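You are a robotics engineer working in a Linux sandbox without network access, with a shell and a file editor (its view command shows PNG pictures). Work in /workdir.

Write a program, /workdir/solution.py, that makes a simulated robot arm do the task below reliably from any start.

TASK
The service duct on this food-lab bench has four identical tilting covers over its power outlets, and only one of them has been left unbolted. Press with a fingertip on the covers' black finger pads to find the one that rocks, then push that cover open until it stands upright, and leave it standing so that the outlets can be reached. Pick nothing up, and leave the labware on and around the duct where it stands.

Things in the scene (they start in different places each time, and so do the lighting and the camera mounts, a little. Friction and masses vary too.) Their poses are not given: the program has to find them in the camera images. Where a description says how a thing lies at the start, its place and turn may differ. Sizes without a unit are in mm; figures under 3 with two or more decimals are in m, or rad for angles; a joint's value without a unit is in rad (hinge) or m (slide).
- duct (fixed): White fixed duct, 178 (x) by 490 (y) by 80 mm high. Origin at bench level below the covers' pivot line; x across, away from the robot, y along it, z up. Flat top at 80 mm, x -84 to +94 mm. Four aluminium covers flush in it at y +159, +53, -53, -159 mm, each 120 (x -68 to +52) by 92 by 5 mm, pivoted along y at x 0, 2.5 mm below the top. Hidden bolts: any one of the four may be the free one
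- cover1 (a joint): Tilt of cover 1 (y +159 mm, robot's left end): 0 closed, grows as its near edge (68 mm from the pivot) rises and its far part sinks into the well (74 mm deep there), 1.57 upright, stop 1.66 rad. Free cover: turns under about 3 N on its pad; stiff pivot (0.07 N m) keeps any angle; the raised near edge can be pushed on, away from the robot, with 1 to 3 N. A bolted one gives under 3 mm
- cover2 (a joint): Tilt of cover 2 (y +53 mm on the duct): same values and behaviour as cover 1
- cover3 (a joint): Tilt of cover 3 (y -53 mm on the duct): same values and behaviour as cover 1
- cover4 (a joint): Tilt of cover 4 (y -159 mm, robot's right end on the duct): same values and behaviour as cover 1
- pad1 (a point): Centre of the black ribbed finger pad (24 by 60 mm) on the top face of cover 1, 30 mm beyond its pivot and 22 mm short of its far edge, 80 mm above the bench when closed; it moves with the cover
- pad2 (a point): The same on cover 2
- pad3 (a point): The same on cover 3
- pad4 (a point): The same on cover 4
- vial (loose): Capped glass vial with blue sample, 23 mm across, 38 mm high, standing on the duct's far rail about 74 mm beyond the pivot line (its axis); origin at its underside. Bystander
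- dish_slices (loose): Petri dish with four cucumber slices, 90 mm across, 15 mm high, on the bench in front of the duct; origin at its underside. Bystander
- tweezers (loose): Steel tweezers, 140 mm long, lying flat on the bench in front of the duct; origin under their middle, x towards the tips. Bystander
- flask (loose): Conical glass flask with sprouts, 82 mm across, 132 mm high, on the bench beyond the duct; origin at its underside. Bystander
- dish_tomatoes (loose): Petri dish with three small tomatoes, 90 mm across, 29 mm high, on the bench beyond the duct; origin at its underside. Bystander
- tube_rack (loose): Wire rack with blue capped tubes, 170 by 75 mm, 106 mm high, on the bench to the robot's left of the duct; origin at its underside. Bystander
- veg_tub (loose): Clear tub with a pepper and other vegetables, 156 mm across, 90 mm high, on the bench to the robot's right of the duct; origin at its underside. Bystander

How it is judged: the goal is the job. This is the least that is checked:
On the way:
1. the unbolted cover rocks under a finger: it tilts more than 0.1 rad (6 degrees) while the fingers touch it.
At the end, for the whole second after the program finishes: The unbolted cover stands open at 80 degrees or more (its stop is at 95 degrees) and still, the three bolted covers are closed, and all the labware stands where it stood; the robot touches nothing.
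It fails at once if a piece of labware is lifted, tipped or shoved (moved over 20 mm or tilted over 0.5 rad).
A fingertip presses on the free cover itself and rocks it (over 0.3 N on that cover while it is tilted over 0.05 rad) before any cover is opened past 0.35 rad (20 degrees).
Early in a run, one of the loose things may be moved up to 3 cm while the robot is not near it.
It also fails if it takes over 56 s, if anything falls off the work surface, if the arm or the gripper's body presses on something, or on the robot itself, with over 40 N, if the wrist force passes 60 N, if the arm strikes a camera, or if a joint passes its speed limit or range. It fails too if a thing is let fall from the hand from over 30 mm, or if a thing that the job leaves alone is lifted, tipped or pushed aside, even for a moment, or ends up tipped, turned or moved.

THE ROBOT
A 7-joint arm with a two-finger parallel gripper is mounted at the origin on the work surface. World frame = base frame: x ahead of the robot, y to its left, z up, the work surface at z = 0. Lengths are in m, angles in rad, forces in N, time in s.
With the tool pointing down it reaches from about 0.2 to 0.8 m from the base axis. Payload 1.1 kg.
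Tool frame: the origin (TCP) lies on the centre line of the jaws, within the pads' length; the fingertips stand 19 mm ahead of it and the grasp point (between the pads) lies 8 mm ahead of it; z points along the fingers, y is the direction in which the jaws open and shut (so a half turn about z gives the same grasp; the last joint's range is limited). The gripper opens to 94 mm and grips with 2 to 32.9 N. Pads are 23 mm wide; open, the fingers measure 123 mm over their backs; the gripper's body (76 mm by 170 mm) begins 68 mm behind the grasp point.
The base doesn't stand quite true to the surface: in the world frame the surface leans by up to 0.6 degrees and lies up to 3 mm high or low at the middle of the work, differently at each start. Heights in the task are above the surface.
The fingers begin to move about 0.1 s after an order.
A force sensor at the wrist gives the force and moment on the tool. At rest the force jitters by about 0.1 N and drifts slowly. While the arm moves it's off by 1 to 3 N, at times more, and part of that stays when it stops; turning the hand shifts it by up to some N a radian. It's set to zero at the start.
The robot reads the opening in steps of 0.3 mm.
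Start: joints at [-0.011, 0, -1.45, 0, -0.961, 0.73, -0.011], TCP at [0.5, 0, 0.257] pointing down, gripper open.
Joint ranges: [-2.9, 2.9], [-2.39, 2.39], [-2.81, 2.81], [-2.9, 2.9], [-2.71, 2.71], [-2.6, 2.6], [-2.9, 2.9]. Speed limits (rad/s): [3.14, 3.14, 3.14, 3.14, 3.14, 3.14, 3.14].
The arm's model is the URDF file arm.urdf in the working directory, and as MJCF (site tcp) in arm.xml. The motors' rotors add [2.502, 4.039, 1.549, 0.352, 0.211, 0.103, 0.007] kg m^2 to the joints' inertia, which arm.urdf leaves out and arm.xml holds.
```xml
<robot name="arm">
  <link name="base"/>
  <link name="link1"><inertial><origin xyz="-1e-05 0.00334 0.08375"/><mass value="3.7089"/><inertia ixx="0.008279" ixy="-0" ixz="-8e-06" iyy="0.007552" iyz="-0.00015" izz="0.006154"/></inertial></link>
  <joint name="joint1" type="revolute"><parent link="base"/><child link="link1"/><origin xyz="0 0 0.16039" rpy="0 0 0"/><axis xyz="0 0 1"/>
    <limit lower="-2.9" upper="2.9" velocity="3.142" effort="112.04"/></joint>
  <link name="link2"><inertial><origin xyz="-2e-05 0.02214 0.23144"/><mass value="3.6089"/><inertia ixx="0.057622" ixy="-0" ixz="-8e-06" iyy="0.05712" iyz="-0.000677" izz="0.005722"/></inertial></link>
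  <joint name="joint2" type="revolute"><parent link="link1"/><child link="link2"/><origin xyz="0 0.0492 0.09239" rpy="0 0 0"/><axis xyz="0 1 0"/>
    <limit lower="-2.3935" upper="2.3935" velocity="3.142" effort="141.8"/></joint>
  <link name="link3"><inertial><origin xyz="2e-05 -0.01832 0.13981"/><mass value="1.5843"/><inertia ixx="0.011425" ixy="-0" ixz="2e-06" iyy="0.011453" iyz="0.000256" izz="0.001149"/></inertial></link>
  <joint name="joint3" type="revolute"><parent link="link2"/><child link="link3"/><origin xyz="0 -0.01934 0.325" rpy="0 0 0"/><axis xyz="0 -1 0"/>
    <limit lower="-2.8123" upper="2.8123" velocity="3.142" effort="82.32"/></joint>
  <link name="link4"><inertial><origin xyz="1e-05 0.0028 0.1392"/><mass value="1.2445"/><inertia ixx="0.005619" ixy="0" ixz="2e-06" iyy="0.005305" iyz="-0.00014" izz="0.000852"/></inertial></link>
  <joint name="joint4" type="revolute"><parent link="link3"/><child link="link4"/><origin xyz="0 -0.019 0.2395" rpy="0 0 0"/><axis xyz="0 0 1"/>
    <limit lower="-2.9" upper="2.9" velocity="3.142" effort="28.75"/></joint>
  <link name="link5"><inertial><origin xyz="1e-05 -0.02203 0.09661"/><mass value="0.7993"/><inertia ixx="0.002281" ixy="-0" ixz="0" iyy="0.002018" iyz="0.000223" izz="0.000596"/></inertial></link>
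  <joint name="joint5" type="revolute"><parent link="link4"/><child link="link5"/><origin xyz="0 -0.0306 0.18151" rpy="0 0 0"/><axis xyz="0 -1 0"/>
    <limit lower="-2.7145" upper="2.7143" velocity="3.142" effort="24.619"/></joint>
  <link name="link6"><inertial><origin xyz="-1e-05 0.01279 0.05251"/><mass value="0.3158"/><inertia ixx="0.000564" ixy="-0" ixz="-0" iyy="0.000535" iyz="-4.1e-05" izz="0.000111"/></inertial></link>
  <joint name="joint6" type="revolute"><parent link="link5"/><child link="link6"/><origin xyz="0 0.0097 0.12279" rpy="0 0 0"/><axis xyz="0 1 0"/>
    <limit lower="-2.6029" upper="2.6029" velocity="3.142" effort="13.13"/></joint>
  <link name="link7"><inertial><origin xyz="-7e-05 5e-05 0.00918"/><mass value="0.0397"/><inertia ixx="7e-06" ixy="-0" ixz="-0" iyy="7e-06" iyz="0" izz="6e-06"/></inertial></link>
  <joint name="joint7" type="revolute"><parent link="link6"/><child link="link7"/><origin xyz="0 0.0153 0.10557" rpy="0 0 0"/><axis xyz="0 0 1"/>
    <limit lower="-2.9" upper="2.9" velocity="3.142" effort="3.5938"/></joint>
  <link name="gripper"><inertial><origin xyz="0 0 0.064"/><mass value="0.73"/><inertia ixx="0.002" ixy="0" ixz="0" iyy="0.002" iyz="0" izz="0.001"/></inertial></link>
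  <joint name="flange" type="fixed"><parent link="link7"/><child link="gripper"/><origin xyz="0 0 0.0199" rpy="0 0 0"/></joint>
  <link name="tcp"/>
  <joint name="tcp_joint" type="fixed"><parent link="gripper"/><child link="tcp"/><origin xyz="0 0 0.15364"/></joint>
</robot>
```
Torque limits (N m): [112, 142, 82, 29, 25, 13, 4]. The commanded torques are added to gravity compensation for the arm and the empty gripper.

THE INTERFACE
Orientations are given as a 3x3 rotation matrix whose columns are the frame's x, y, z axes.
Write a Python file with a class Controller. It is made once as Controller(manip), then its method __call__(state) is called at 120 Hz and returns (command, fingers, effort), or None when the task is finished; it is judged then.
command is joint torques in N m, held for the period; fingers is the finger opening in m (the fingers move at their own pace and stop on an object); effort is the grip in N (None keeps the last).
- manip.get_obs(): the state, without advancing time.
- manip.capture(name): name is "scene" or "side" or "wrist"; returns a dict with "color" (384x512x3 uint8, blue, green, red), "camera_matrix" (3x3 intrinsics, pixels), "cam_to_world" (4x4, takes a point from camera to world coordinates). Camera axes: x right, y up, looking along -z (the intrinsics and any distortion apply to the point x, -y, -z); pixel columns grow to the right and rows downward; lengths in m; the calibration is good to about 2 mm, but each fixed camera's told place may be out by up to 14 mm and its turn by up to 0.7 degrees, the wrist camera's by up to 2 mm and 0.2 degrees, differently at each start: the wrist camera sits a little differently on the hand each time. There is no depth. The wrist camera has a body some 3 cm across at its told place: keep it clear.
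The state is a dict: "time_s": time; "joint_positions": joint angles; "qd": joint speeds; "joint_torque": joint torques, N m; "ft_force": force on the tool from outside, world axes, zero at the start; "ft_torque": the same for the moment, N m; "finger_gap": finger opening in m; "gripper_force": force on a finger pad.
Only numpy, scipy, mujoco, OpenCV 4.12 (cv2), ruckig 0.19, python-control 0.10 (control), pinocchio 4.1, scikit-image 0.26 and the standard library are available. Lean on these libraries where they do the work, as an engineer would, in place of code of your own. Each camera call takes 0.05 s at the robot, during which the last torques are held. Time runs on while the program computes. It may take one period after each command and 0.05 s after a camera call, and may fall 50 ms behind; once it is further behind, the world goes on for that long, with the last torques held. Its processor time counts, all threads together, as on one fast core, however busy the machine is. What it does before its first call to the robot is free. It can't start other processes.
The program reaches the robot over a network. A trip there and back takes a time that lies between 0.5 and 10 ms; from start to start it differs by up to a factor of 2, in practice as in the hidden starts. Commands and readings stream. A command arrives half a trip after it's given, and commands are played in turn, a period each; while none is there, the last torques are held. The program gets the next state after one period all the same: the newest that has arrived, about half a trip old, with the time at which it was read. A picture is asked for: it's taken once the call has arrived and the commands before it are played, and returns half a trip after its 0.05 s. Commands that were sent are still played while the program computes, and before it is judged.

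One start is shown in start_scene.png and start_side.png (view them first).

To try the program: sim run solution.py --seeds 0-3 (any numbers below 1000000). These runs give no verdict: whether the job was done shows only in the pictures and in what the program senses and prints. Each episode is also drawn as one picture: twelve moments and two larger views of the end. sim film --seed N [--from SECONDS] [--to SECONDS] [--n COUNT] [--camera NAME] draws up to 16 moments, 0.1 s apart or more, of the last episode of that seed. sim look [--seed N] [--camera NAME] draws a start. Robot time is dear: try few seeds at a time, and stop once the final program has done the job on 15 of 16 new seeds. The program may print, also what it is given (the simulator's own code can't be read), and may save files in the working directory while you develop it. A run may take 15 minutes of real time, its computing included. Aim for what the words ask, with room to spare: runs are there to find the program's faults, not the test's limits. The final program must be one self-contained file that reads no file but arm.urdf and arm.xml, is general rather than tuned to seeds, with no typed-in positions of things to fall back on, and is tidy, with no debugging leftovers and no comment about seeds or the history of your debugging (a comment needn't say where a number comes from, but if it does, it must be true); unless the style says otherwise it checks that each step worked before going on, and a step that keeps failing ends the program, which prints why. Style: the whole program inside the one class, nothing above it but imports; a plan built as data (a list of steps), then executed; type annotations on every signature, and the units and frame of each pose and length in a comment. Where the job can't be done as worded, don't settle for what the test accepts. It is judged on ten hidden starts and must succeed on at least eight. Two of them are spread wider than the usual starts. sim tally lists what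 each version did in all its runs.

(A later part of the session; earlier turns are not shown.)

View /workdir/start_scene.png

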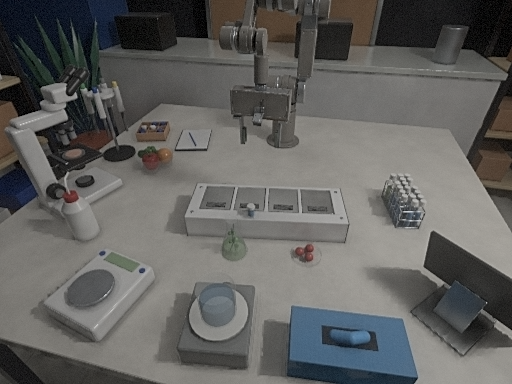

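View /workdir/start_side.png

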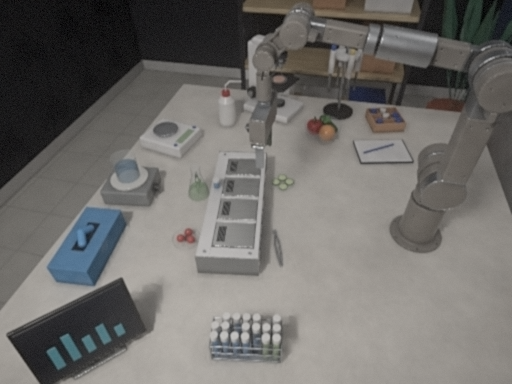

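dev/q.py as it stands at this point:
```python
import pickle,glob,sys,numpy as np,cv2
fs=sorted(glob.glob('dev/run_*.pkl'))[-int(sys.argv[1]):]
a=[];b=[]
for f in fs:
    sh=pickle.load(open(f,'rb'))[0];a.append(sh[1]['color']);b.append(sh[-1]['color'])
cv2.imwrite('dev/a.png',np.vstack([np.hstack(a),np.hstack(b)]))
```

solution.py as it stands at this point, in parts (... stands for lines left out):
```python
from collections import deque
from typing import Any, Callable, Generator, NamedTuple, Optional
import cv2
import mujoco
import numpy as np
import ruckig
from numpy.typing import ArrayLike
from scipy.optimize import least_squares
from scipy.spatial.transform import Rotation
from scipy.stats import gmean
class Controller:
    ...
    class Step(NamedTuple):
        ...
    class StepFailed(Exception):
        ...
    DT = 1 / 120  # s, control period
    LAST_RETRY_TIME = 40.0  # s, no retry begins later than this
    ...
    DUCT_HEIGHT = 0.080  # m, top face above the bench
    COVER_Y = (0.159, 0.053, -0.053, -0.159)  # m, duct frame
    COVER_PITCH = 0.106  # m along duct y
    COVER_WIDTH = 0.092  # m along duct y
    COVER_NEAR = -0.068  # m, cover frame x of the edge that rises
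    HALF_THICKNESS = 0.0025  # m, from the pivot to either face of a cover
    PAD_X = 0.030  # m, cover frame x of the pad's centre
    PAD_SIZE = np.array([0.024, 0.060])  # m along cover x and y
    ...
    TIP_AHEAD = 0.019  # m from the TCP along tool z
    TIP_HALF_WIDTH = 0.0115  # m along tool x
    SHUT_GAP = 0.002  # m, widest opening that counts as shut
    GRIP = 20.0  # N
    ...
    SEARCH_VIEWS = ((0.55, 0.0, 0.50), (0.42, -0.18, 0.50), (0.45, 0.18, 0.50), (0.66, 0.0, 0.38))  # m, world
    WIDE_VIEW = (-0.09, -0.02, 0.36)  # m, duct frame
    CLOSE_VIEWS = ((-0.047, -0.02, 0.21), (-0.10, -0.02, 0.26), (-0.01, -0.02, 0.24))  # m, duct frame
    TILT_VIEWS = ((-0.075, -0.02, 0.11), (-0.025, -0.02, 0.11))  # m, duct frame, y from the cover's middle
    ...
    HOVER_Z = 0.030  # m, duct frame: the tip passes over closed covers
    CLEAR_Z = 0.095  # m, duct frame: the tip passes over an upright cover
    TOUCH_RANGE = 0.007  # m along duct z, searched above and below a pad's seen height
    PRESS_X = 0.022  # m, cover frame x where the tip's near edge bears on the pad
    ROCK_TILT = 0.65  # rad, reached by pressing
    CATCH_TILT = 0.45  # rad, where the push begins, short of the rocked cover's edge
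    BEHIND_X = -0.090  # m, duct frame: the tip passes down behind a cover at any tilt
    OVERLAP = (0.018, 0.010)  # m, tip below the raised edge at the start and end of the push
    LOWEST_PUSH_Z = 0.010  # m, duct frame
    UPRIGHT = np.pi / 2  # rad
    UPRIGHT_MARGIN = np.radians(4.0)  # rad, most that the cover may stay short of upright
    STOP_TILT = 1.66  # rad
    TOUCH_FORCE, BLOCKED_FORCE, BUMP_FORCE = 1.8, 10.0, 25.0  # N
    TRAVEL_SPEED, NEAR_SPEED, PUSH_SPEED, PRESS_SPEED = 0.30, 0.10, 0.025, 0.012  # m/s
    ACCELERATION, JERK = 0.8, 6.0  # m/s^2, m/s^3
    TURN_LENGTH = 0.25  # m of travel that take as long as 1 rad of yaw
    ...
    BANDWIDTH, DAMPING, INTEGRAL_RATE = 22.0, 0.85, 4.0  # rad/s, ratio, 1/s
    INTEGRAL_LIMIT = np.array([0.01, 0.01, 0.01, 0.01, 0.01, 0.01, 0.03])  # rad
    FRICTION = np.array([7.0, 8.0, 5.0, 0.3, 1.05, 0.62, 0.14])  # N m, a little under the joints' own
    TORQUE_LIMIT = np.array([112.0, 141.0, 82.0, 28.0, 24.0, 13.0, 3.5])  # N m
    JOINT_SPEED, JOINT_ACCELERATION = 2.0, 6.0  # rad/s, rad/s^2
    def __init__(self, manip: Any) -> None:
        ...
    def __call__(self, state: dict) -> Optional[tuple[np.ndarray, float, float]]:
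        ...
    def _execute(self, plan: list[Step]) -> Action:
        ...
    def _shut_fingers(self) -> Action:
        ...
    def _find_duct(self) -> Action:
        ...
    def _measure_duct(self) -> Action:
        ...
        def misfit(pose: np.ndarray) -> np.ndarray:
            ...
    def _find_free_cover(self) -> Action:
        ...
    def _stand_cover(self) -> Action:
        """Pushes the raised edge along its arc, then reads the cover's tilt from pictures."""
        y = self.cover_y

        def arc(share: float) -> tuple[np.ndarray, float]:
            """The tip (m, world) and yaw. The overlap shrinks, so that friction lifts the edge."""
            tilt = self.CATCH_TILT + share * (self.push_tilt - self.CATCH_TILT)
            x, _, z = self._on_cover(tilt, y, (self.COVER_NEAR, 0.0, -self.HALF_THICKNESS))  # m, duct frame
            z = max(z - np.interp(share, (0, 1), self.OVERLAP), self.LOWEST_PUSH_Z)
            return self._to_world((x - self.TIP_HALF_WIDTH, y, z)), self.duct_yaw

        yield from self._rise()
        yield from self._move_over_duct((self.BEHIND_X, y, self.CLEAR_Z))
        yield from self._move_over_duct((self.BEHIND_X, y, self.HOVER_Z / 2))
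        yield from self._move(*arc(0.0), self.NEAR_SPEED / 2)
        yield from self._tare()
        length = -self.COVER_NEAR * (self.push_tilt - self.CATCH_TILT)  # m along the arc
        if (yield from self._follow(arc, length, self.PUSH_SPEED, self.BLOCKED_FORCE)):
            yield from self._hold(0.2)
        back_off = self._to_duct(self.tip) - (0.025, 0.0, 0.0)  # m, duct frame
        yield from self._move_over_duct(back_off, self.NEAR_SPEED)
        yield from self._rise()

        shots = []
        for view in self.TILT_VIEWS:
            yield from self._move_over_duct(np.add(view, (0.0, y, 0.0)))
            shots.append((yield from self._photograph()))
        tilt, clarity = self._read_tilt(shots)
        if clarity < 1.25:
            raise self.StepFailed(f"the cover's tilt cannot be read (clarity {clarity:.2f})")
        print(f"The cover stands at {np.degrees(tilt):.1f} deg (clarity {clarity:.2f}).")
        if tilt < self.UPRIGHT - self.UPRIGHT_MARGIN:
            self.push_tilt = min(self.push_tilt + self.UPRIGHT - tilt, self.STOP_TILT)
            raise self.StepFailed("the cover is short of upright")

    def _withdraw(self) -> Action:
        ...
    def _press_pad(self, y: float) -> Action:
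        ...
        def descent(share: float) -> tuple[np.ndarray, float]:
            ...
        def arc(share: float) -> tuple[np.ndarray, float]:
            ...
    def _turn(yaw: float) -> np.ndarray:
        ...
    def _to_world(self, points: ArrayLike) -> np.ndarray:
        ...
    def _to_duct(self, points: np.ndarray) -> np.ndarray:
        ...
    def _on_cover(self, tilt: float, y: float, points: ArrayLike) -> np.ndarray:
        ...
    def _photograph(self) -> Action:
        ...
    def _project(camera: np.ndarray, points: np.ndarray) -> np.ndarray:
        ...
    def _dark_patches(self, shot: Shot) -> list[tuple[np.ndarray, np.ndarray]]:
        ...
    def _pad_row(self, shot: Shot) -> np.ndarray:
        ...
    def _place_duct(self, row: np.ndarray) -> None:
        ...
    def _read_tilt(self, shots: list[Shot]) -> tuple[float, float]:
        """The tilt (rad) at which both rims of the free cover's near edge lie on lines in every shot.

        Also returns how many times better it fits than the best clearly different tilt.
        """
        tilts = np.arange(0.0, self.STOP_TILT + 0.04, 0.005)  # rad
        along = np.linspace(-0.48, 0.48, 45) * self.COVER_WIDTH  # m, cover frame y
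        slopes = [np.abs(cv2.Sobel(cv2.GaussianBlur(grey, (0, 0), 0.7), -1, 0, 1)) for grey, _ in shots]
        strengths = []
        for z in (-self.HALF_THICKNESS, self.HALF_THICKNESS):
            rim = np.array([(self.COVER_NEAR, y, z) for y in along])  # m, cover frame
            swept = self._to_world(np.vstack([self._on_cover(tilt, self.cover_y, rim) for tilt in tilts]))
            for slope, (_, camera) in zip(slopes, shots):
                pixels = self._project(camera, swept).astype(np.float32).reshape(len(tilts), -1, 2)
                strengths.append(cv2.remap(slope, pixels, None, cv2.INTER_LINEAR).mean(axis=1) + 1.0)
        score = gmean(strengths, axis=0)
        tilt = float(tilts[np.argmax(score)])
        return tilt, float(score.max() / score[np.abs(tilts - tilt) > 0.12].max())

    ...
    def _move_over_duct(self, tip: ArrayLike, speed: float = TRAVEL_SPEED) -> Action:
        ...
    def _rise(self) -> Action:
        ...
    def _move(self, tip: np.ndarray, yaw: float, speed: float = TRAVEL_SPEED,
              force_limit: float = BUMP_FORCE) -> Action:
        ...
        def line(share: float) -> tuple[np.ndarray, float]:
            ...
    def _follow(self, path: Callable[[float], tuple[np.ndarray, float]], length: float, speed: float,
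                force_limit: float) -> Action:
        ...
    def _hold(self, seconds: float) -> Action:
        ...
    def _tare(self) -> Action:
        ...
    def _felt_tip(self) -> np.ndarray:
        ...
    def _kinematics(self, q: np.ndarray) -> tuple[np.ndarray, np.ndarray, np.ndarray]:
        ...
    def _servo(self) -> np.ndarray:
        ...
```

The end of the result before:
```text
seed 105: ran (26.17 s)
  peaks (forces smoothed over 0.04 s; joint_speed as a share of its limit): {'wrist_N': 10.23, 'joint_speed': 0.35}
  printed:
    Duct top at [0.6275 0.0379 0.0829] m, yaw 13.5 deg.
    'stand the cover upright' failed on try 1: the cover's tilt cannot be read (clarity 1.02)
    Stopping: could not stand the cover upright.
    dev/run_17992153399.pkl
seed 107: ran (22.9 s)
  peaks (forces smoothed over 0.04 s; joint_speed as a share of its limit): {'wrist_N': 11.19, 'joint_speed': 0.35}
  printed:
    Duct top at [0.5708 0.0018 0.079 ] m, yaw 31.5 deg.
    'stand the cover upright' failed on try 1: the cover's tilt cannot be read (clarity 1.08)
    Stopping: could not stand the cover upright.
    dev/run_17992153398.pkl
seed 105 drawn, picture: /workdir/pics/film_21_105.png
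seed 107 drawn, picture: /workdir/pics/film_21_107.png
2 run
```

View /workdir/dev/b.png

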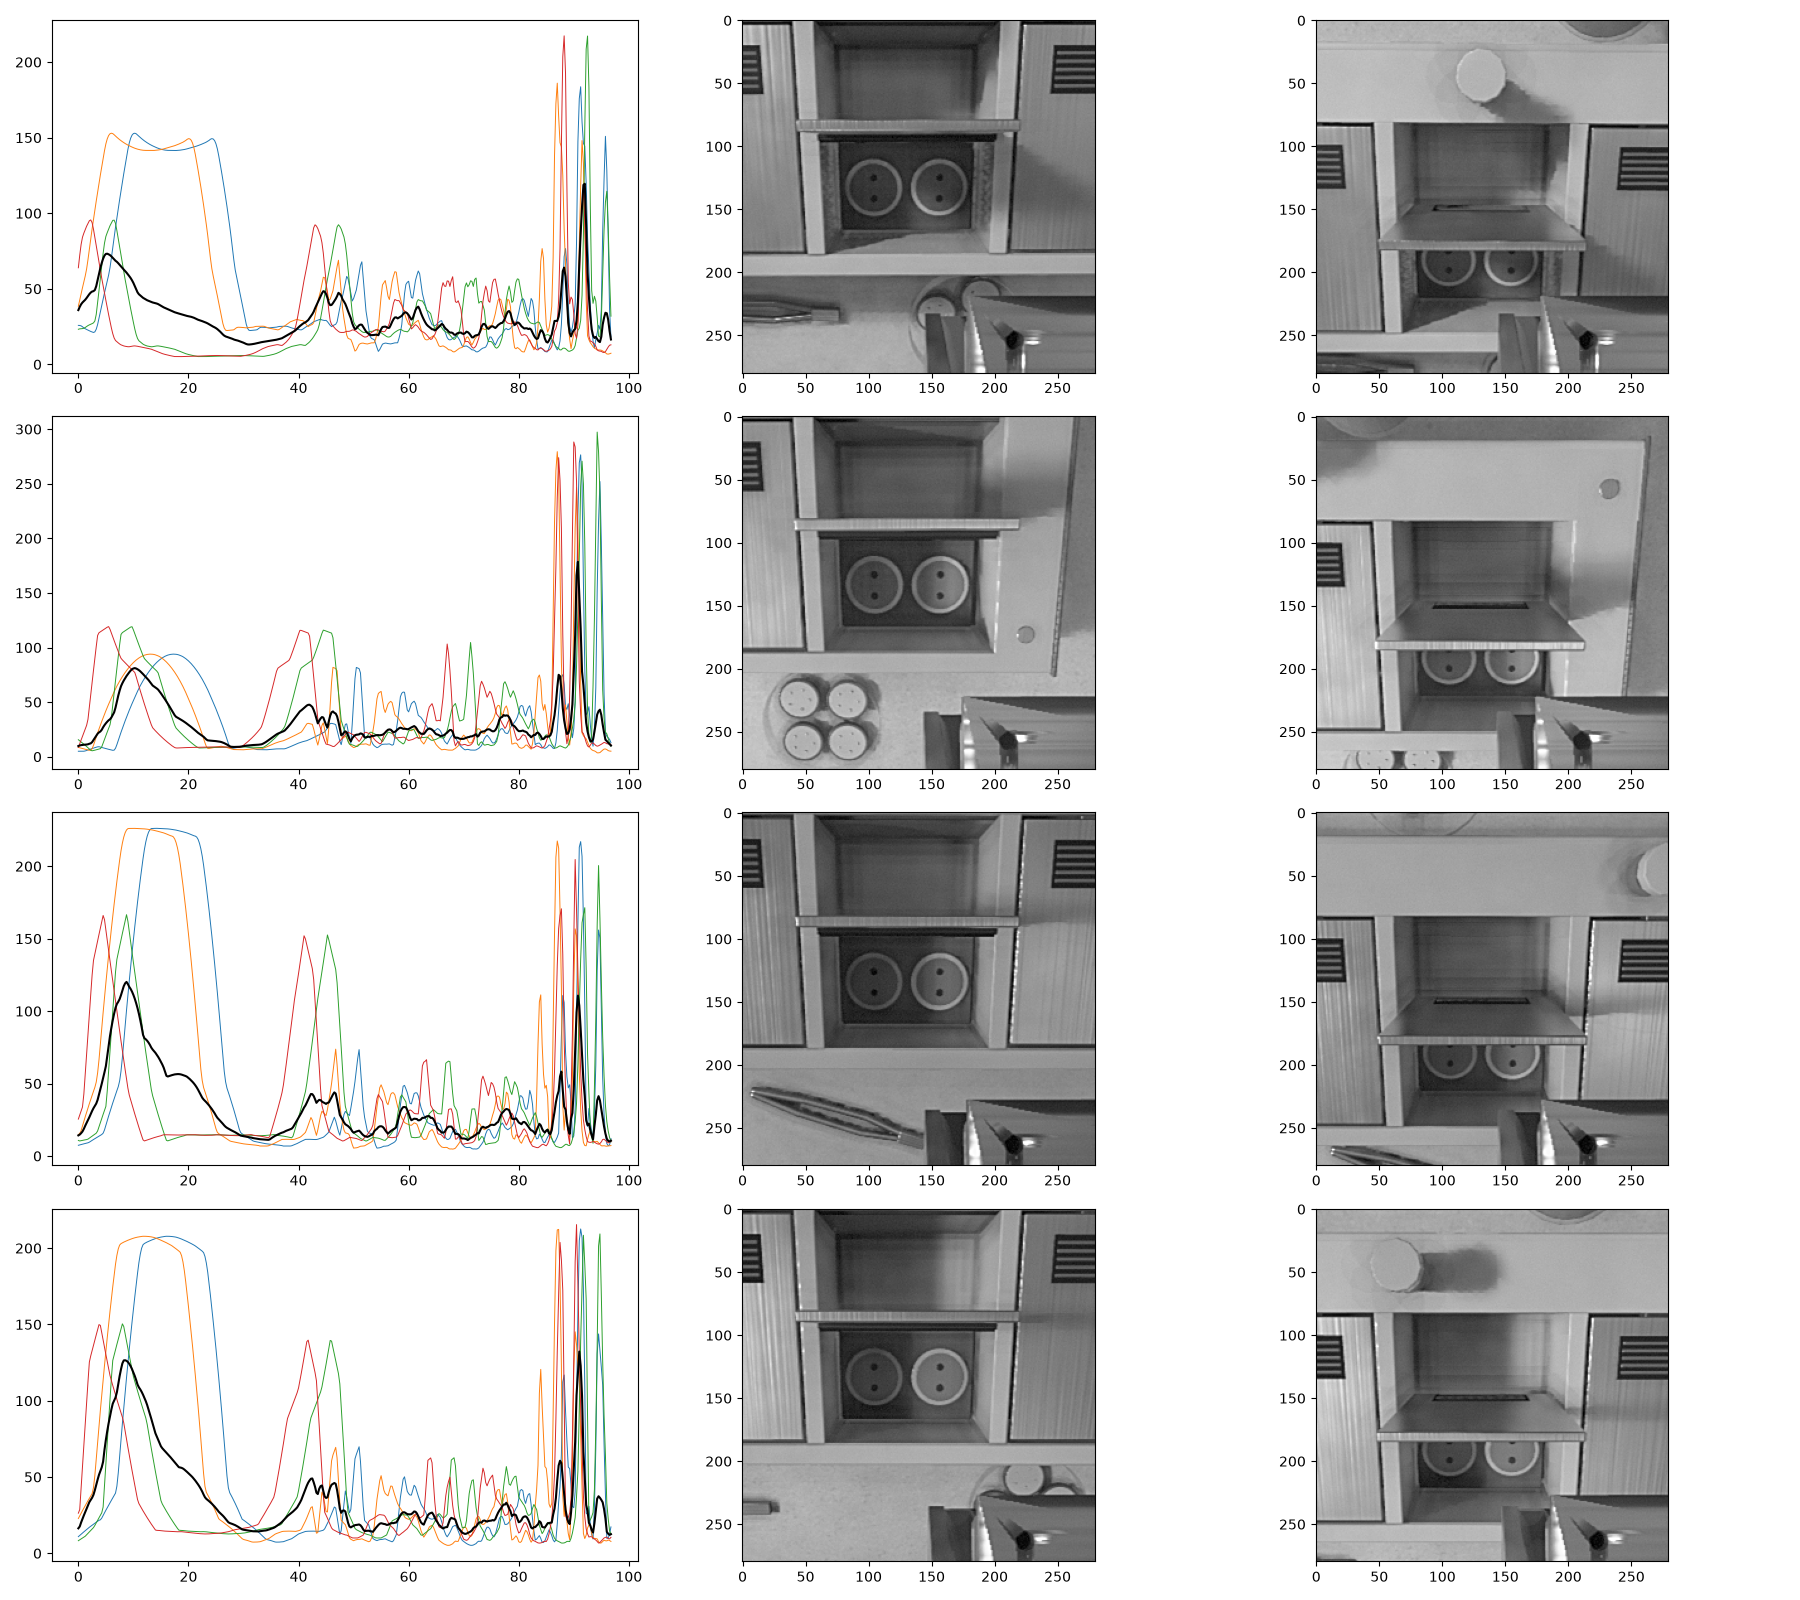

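```bash
cd /workdir; python3 - <<'E'
s=open('solution.py').read()
a='''        tilts = np.arange(0.0, self.STOP_TILT + 0.04, 0.005)  # rad
'''
assert a in s
s=s.replace(a,'''        # The cover is rocked already, and at lesser tilts its edge lines up with the well's fixed rim.
        tilts = np.arange(self.CATCH_TILT, self.STOP_TILT + 0.04, 0.005)  # rad
''').replace("clarity < 1.25","clarity < 1.5")
open('solution.py','w').write(s)
E
cat > dev/t3.py <<'E'
import sys,glob,pickle,numpy as np,cv2;sys.path.insert(0,'.')
from solution import Controller
class M:
    def get_obs(s): return dict(joint_positions=np.array([-0.011,0,-1.45,0,-0.961,0.73,-0.011]))
c=Controller(M())
def S(p): return cv2.cvtColor(p['color'],6).astype(np.float32),p['camera_matrix']@np.linalg.inv(p['cam_to_world']@np.diag([1,-1,-1,1]))[:3]
def rd(sh,y): c.cover_y=y;t,k=c._read_tilt([S(p) for p in sh]);return '%.1f/%.2f'%(np.degrees(t),k)
fs=sorted(glob.glob('dev/run_*.pkl'))
for f in fs[4:]:
    sh,L,c.duct_origin,c.duct_yaw=pickle.load(open(f,'rb'));y=sh[-1]['cover']
    print('open',rd(sh[-2:],y),' closed neighbour',rd(sh[-2:],y+.106 if y<.1 else y-.106))
sh,L,c.duct_origin,c.duct_yaw=pickle.load(open(fs[0],'rb'));print('half open',rd(sh[3:5],.159))
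E
python3 dev/t3.py
```

```text
open 90.2/4.89  closed neighbour 44.4/1.36
open 90.2/4.17  closed neighbour 28.9/1.62
open 90.2/3.57  closed neighbour 26.1/1.12
open 92.0/2.50  closed neighbour 45.8/1.11
open 90.8/3.67  closed neighbour 27.5/1.06
open 90.8/2.55  closed neighbour 45.3/1.72
open 91.1/2.64  closed neighbour 44.4/1.33
half open 39.0/2.94
```

```bash
cd /workdir; sim run solution.py --seeds 200-207 | grep -v -e printed -e drawn
```

```text
seed 200: ran (24.12 s)
  peaks (forces smoothed over 0.04 s; joint_speed as a share of its limit): {'wrist_N': 10.97, 'joint_speed': 0.36}
    Duct top at [0.5476 0.0166 0.0813] m, yaw 9.4 deg.
    Cover 1 is bolted: the tip sank 0.5 mm.
    Cover 2 is free: the tip sank 14.0 mm.
    The cover stands at 91.1 deg (clarity 3.44).
    Done.
seed 201: ran (30.28 s)
  peaks (forces smoothed over 0.04 s; joint_speed as a share of its limit): {'wrist_N': 11.16, 'joint_speed': 0.36}
    Duct top at [0.4846 0.1176 0.0778] m, yaw -5.1 deg.
    Cover 1 is bolted: the tip sank 0.0 mm.
    Cover 2 is bolted: the tip sank 0.0 mm.
    Cover 3 is bolted: the tip sank 0.5 mm.
    Cover 4 is free: the tip sank 13.9 mm.
    The cover stands at 90.5 deg (clarity 2.99).
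    Done.
seed 202: ran (21.05 s)
  peaks (forces smoothed over 0.04 s; joint_speed as a share of its limit): {'wrist_N': 5.05, 'joint_speed': 0.35}
    Duct top at [ 0.5828 -0.0757  0.0772] m, yaw -14.1 deg.
    Cover 1 is free: the tip sank 13.4 mm.
    The cover stands at 89.4 deg (clarity 3.57).
    Done.
seed 203: ran (29.73 s)
  peaks (forces smoothed over 0.04 s; joint_speed as a share of its limit): {'wrist_N': 11.08, 'joint_speed': 0.35}
    Duct top at [0.5648 0.0565 0.0803] m, yaw -10.1 deg.
    Cover 1 is bolted: the tip sank 0.0 mm.
    Cover 2 is bolted: the tip sank 0.0 mm.
    Cover 3 is bolted: the tip sank 0.0 mm.
    Cover 4 is free: the tip sank 11.9 mm.
    The cover stands at 90.2 deg (clarity 2.71).
    Done.
seed 204: ran (24.07 s)
  peaks (forces smoothed over 0.04 s; joint_speed as a share of its limit): {'wrist_N': 11.1, 'joint_speed': 0.39}
    Duct top at [0.4907 0.0286 0.082 ] m, yaw -8.8 deg.
    Cover 1 is bolted: the tip sank 0.0 mm.
    Cover 2 is free: the tip sank 13.6 mm.
    The cover stands at 90.2 deg (clarity 3.58).
    Done.
seed 205: ran (30.78 s)
  peaks (forces smoothed over 0.04 s; joint_speed as a share of its limit): {'wrist_N': 11.12, 'joint_speed': 0.35}
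    Duct top at [ 0.5567 -0.0923  0.0813] m, yaw -10.1 deg.
    Cover 1 is bolted: the tip sank 0.5 mm.
    Cover 2 is bolted: the tip sank 0.5 mm.
    Cover 3 is bolted: the tip sank 0.5 mm.
    Cover 4 is free: the tip sank 14.1 mm.
    The cover stands at 92.0 deg (clarity 2.83).
    Done.
seed 206: ran (27.2 s)
  peaks (forces smoothed over 0.04 s; joint_speed as a share of its limit): {'wrist_N': 10.73, 'joint_speed': 0.35}
    Duct top at [ 0.6482 -0.0168  0.0784] m, yaw -2.3 deg.
    Cover 1 is bolted: the tip sank 0.4 mm.
    Cover 2 is bolted: the tip sank 0.3 mm.
    Cover 3 is free: the tip sank 14.5 mm.
    The cover stands at 91.1 deg (clarity 3.42).
    Done.
seed 207: ran (21.16 s)
  peaks (forces smoothed over 0.04 s; joint_speed as a share of its limit): {'wrist_N': 4.21, 'joint_speed': 0.4}
    Duct top at [0.4856 0.0159 0.0831] m, yaw -6.2 deg.
    Cover 1 is free: the tip sank 13.8 mm.
    The cover stands at 92.2 deg (clarity 3.61).
    Done.
8 run
```

```bash
cd /workdir; sim run solution.py --seeds 208-215 | grep -v -e printed -e drawn
python3 - <<'E'
import glob,cv2,numpy as np
for n,r in enumerate((range(200,208),range(208,216))):
    T=[]
    for s in r:
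        im=cv2.imread(glob.glob(f'pics/film_*_{s}.png')[0])
        a=cv2.resize(im[30:170,40:280],(384,224),interpolation=cv2.INTER_CUBIC);b=cv2.resize(im[480:620,940:1180],(384,224),interpolation=cv2.INTER_CUBIC)
        t=np.hstack([np.vstack([a,b]),im[676:1124,680:1080]]);cv2.putText(t,str(s),(5,20),0,.7,(0,255,255),2);T.append(t)
    cv2.imwrite(f'dev/s{n}.png',np.vstack([np.hstack(T[i:i+2]) for i in range(0,8,2)]))
E
```

View /workdir/dev/s0.png

View /workdir/dev/s1.png

```text
seed 208: ran (21.18 s)
  peaks (forces smoothed over 0.04 s; joint_speed as a share of its limit): {'wrist_N': 4.32, 'joint_speed': 0.38}
    Duct top at [ 0.4945 -0.0189  0.0823] m, yaw 17.3 deg.
    Cover 1 is free: the tip sank 14.0 mm.
    The cover stands at 91.1 deg (clarity 2.62).
    Done.
seed 209: ran (24.42 s)
  peaks (forces smoothed over 0.04 s; joint_speed as a share of its limit): {'wrist_N': 10.55, 'joint_speed': 0.35}
    Duct top at [0.6058 0.0058 0.0824] m, yaw -22.0 deg.
    Cover 1 is bolted: the tip sank 0.5 mm.
    Cover 2 is free: the tip sank 14.4 mm.
    The cover stands at 90.8 deg (clarity 4.29).
    Done.
seed 210: ran (30.31 s)
  peaks (forces smoothed over 0.04 s; joint_speed as a share of its limit): {'wrist_N': 10.78, 'joint_speed': 0.35}
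    Duct top at [ 0.5739 -0.0552  0.0796] m, yaw -17.7 deg.
    Cover 1 is bolted: the tip sank 0.5 mm.
    Cover 2 is bolted: the tip sank 0.5 mm.
    Cover 3 is bolted: the tip sank 0.3 mm.
    Cover 4 is free: the tip sank 13.4 mm.
    The cover stands at 89.7 deg (clarity 4.39).
    Done.
seed 211: ran (21.02 s)
  peaks (forces smoothed over 0.04 s; joint_speed as a share of its limit): {'wrist_N': 4.64, 'joint_speed': 0.35}
    Duct top at [ 0.6083 -0.0523  0.0788] m, yaw -4.1 deg.
    Cover 1 is free: the tip sank 13.7 mm.
    The cover stands at 91.1 deg (clarity 2.39).
    Done.
seed 212: ran (21.09 s)
  peaks (forces smoothed over 0.04 s; joint_speed as a share of its limit): {'wrist_N': 5.4, 'joint_speed': 0.35}
    Duct top at [ 0.6297 -0.0593  0.0842] m, yaw -11.4 deg.
    Cover 1 is free: the tip sank 14.8 mm.
    The cover stands at 89.1 deg (clarity 2.42).
    Done.
seed 213: ran (21.11 s)
  peaks (forces smoothed over 0.04 s; joint_speed as a share of its limit): {'wrist_N': 4.69, 'joint_speed': 0.35}
    Duct top at [0.6569 0.0451 0.0822] m, yaw 8.2 deg.
    Cover 1 is free: the tip sank 14.9 mm.
    The cover stands at 90.5 deg (clarity 4.58).
    Done.
seed 214: ran (21.1 s)
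  peaks (forces smoothed over 0.04 s; joint_speed as a share of its limit): {'wrist_N': 4.79, 'joint_speed': 0.38}
    Duct top at [ 0.4688 -0.0683  0.0801] m, yaw -0.9 deg.
    Cover 1 is free: the tip sank 12.6 mm.
    The cover stands at 91.1 deg (clarity 3.32).
    Done.
seed 215: ran (21.1 s)
  peaks (forces smoothed over 0.04 s; joint_speed as a share of its limit): {'wrist_N': 4.81, 'joint_speed': 0.35}
    Duct top at [ 0.5509 -0.0686  0.0789] m, yaw -5.3 deg.
    Cover 1 is free: the tip sank 13.8 mm.
    The cover stands at 90.8 deg (clarity 3.26).
    Done.
8 run
```

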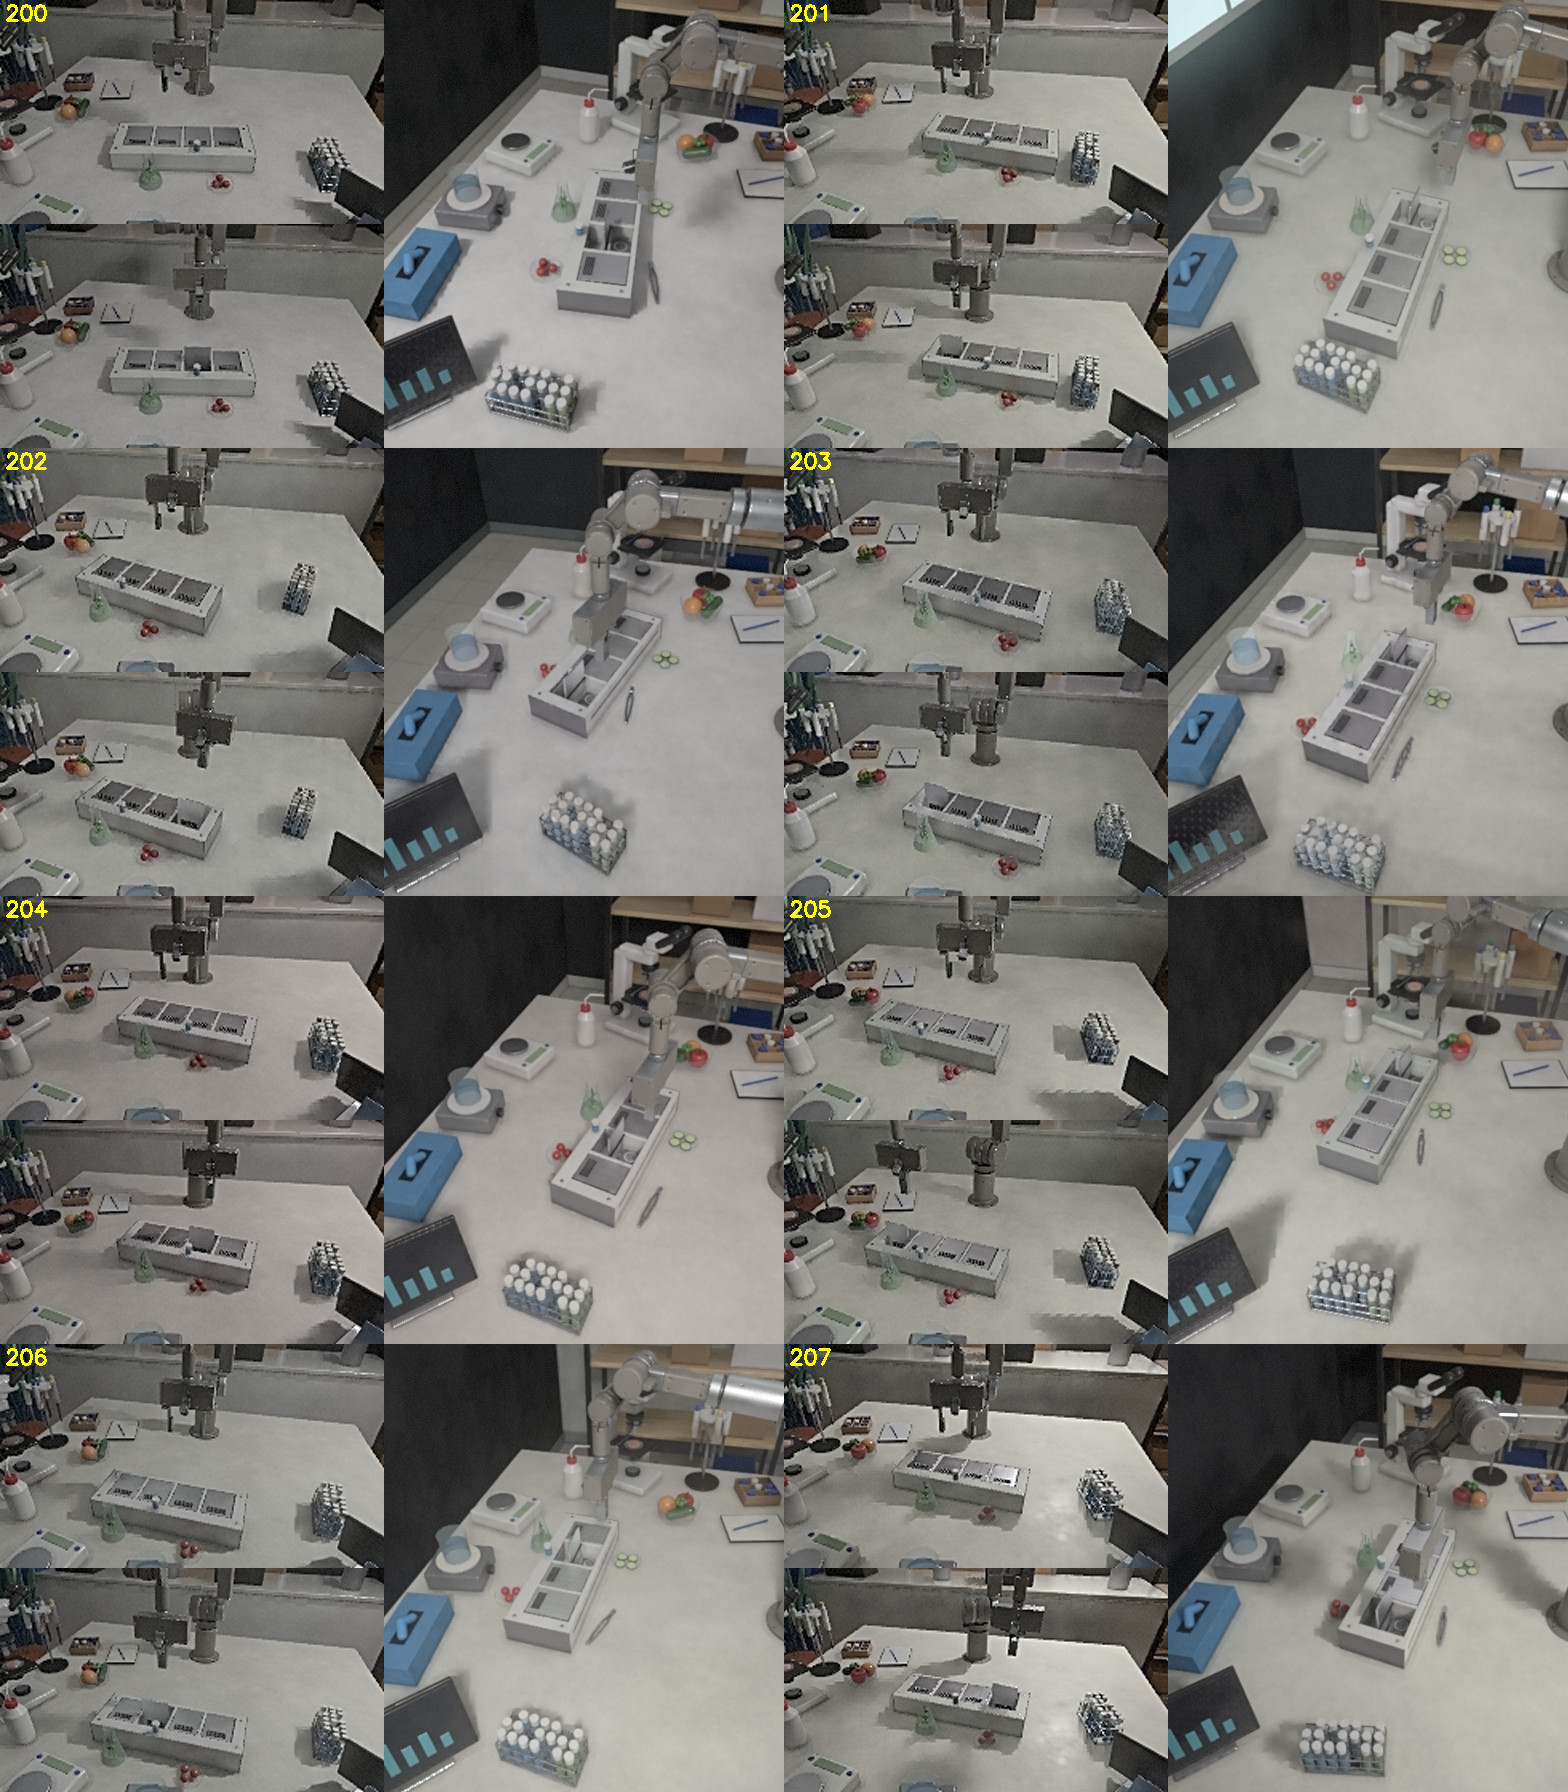

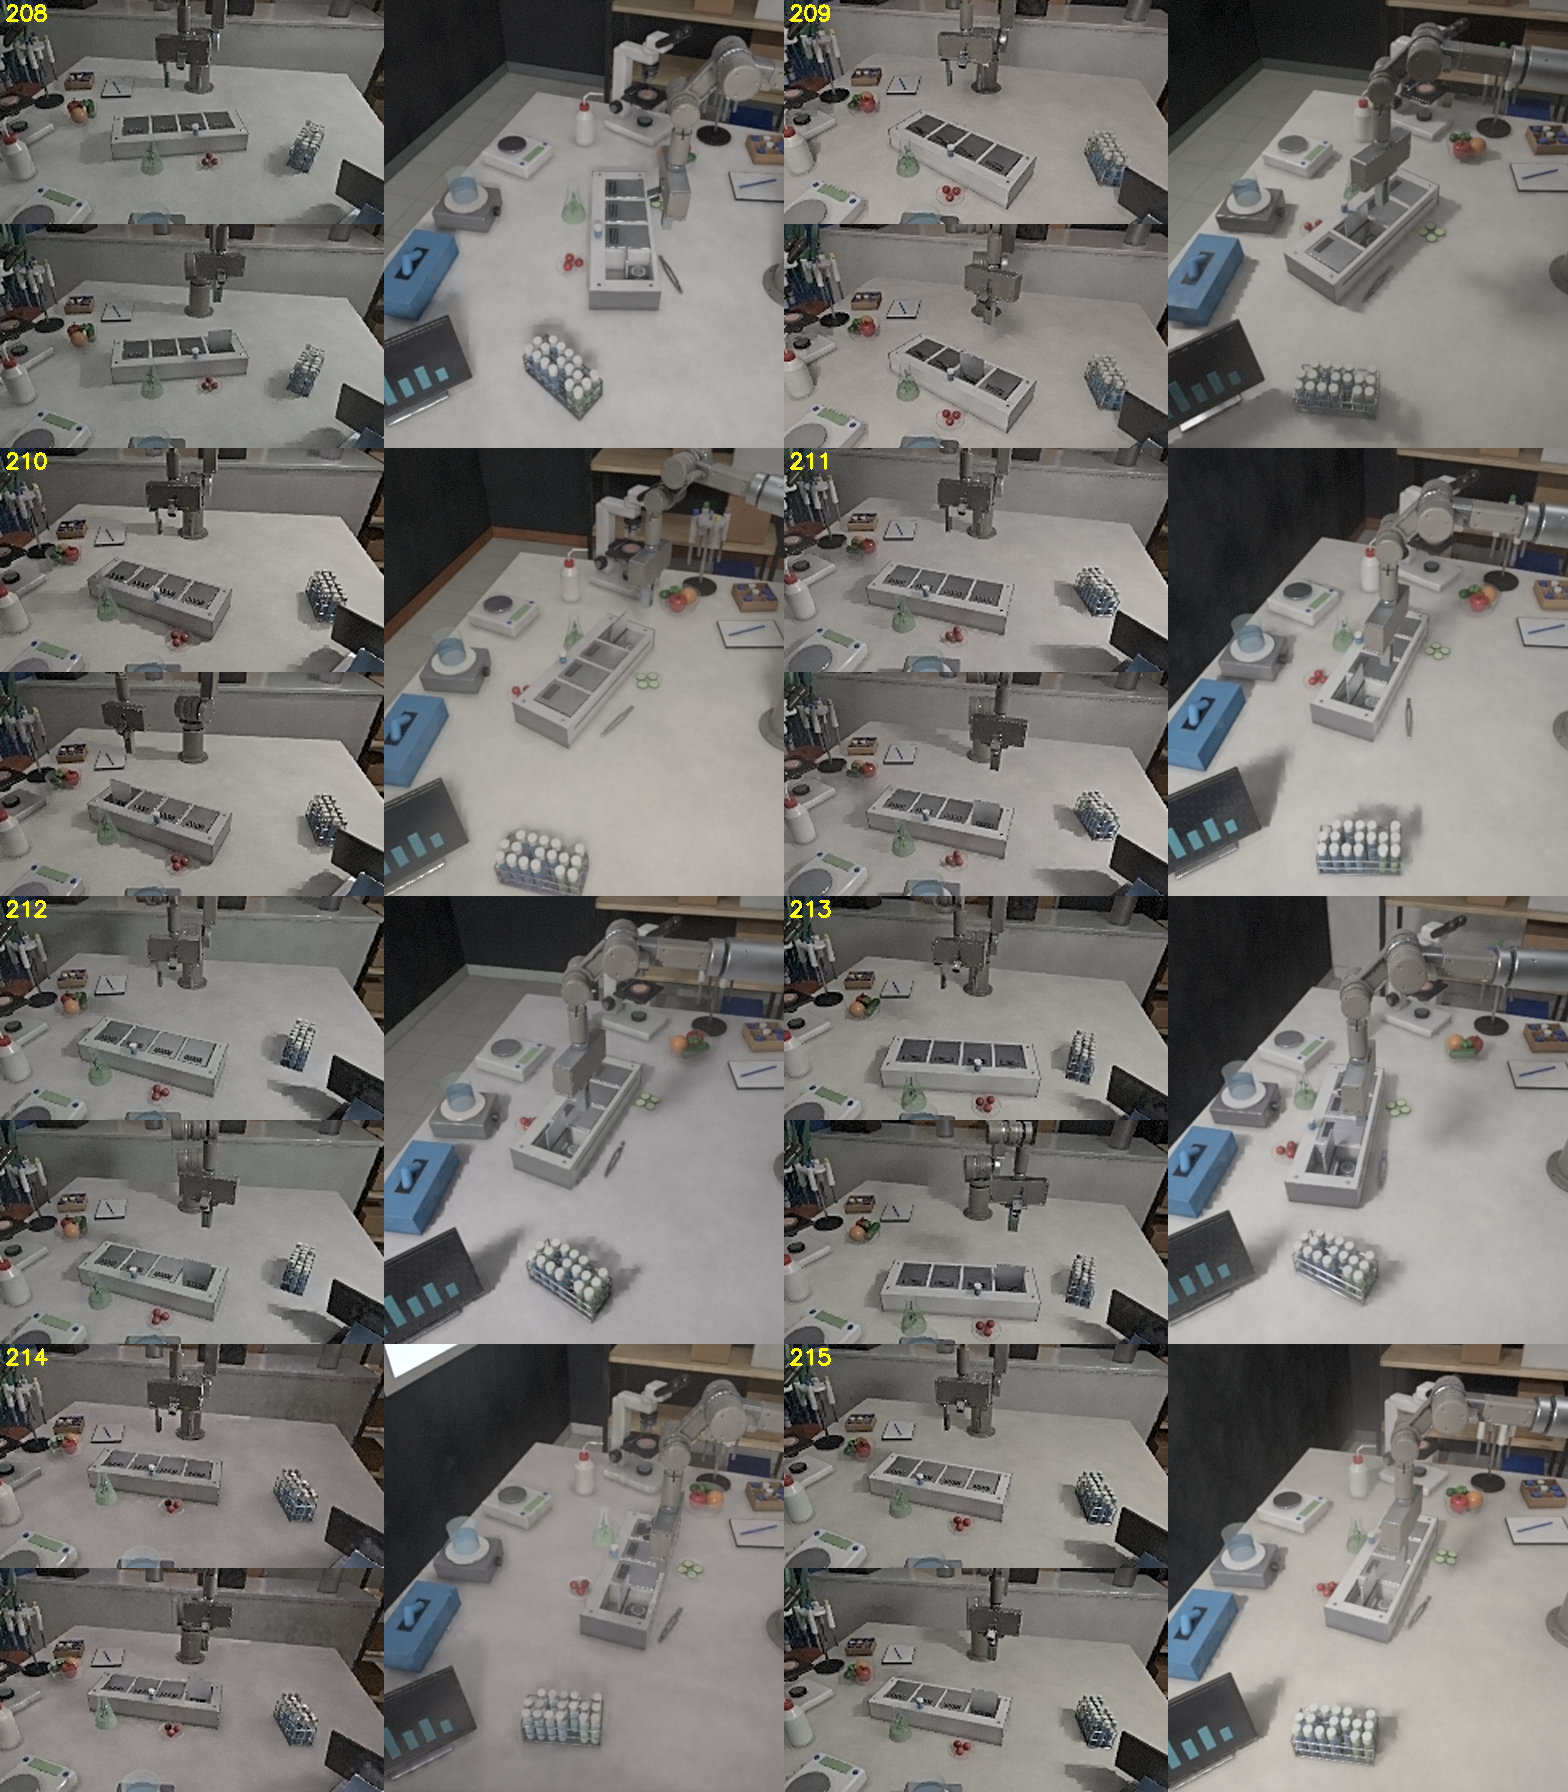

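```bash
cd /workdir; sim tally; python3 - <<'E'
import ast
t=ast.parse(open('solution.py').read());print([type(n).__name__ for n in t.body])
print([f.name for f in ast.walk(t) if isinstance(f,ast.FunctionDef) and (f.returns is None or any(a.annotation is None for a in f.args.args if a.arg!='self'))])
E
grep -n -i -e seed -e debug -e 'open(' solution.py; rm -rf __pycache__
```

```text
version 1, dev/probe.py: 1 runs, on seeds 0; peak wrist force 1 N, highest fall 0 mm, largest shift of a thing to be left alone 0 mm
version 2, dev/rec.py: 1 runs, on seeds 0; peak wrist force 5 N, highest fall 0 mm, largest shift of a thing to be left alone 0 mm
version 3, dev/rec.py: 3 runs, on seeds 1-3; peak wrist force 11 N, highest fall 0 mm, largest shift of a thing to be left alone 0 mm
version 4, dev/rec.py: 5 runs, on seeds 1,4-7; peak wrist force 11 N, highest fall 0 mm, largest shift of a thing to be left alone 0 mm
version 5, solution.py: 9 runs, on seeds 0,100-107; peak wrist force 11 N, highest fall 0 mm, largest shift of a thing to be left alone 0 mm
version 6, dev/rec.py: 2 runs, on seeds 105,107; peak wrist force 11 N, highest fall 0 mm, largest shift of a thing to be left alone 0 mm
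version 7, solution.py as it stands: 16 runs, on seeds 200-215; peak wrist force 11 N, highest fall 0 mm, largest shift of a thing to be left alone 0 mm
['ImportFrom', 'ImportFrom', 'Import', 'Import', 'Import', 'Import', 'ImportFrom', 'ImportFrom', 'ImportFrom', 'ImportFrom', 'ClassDef']
[]
```

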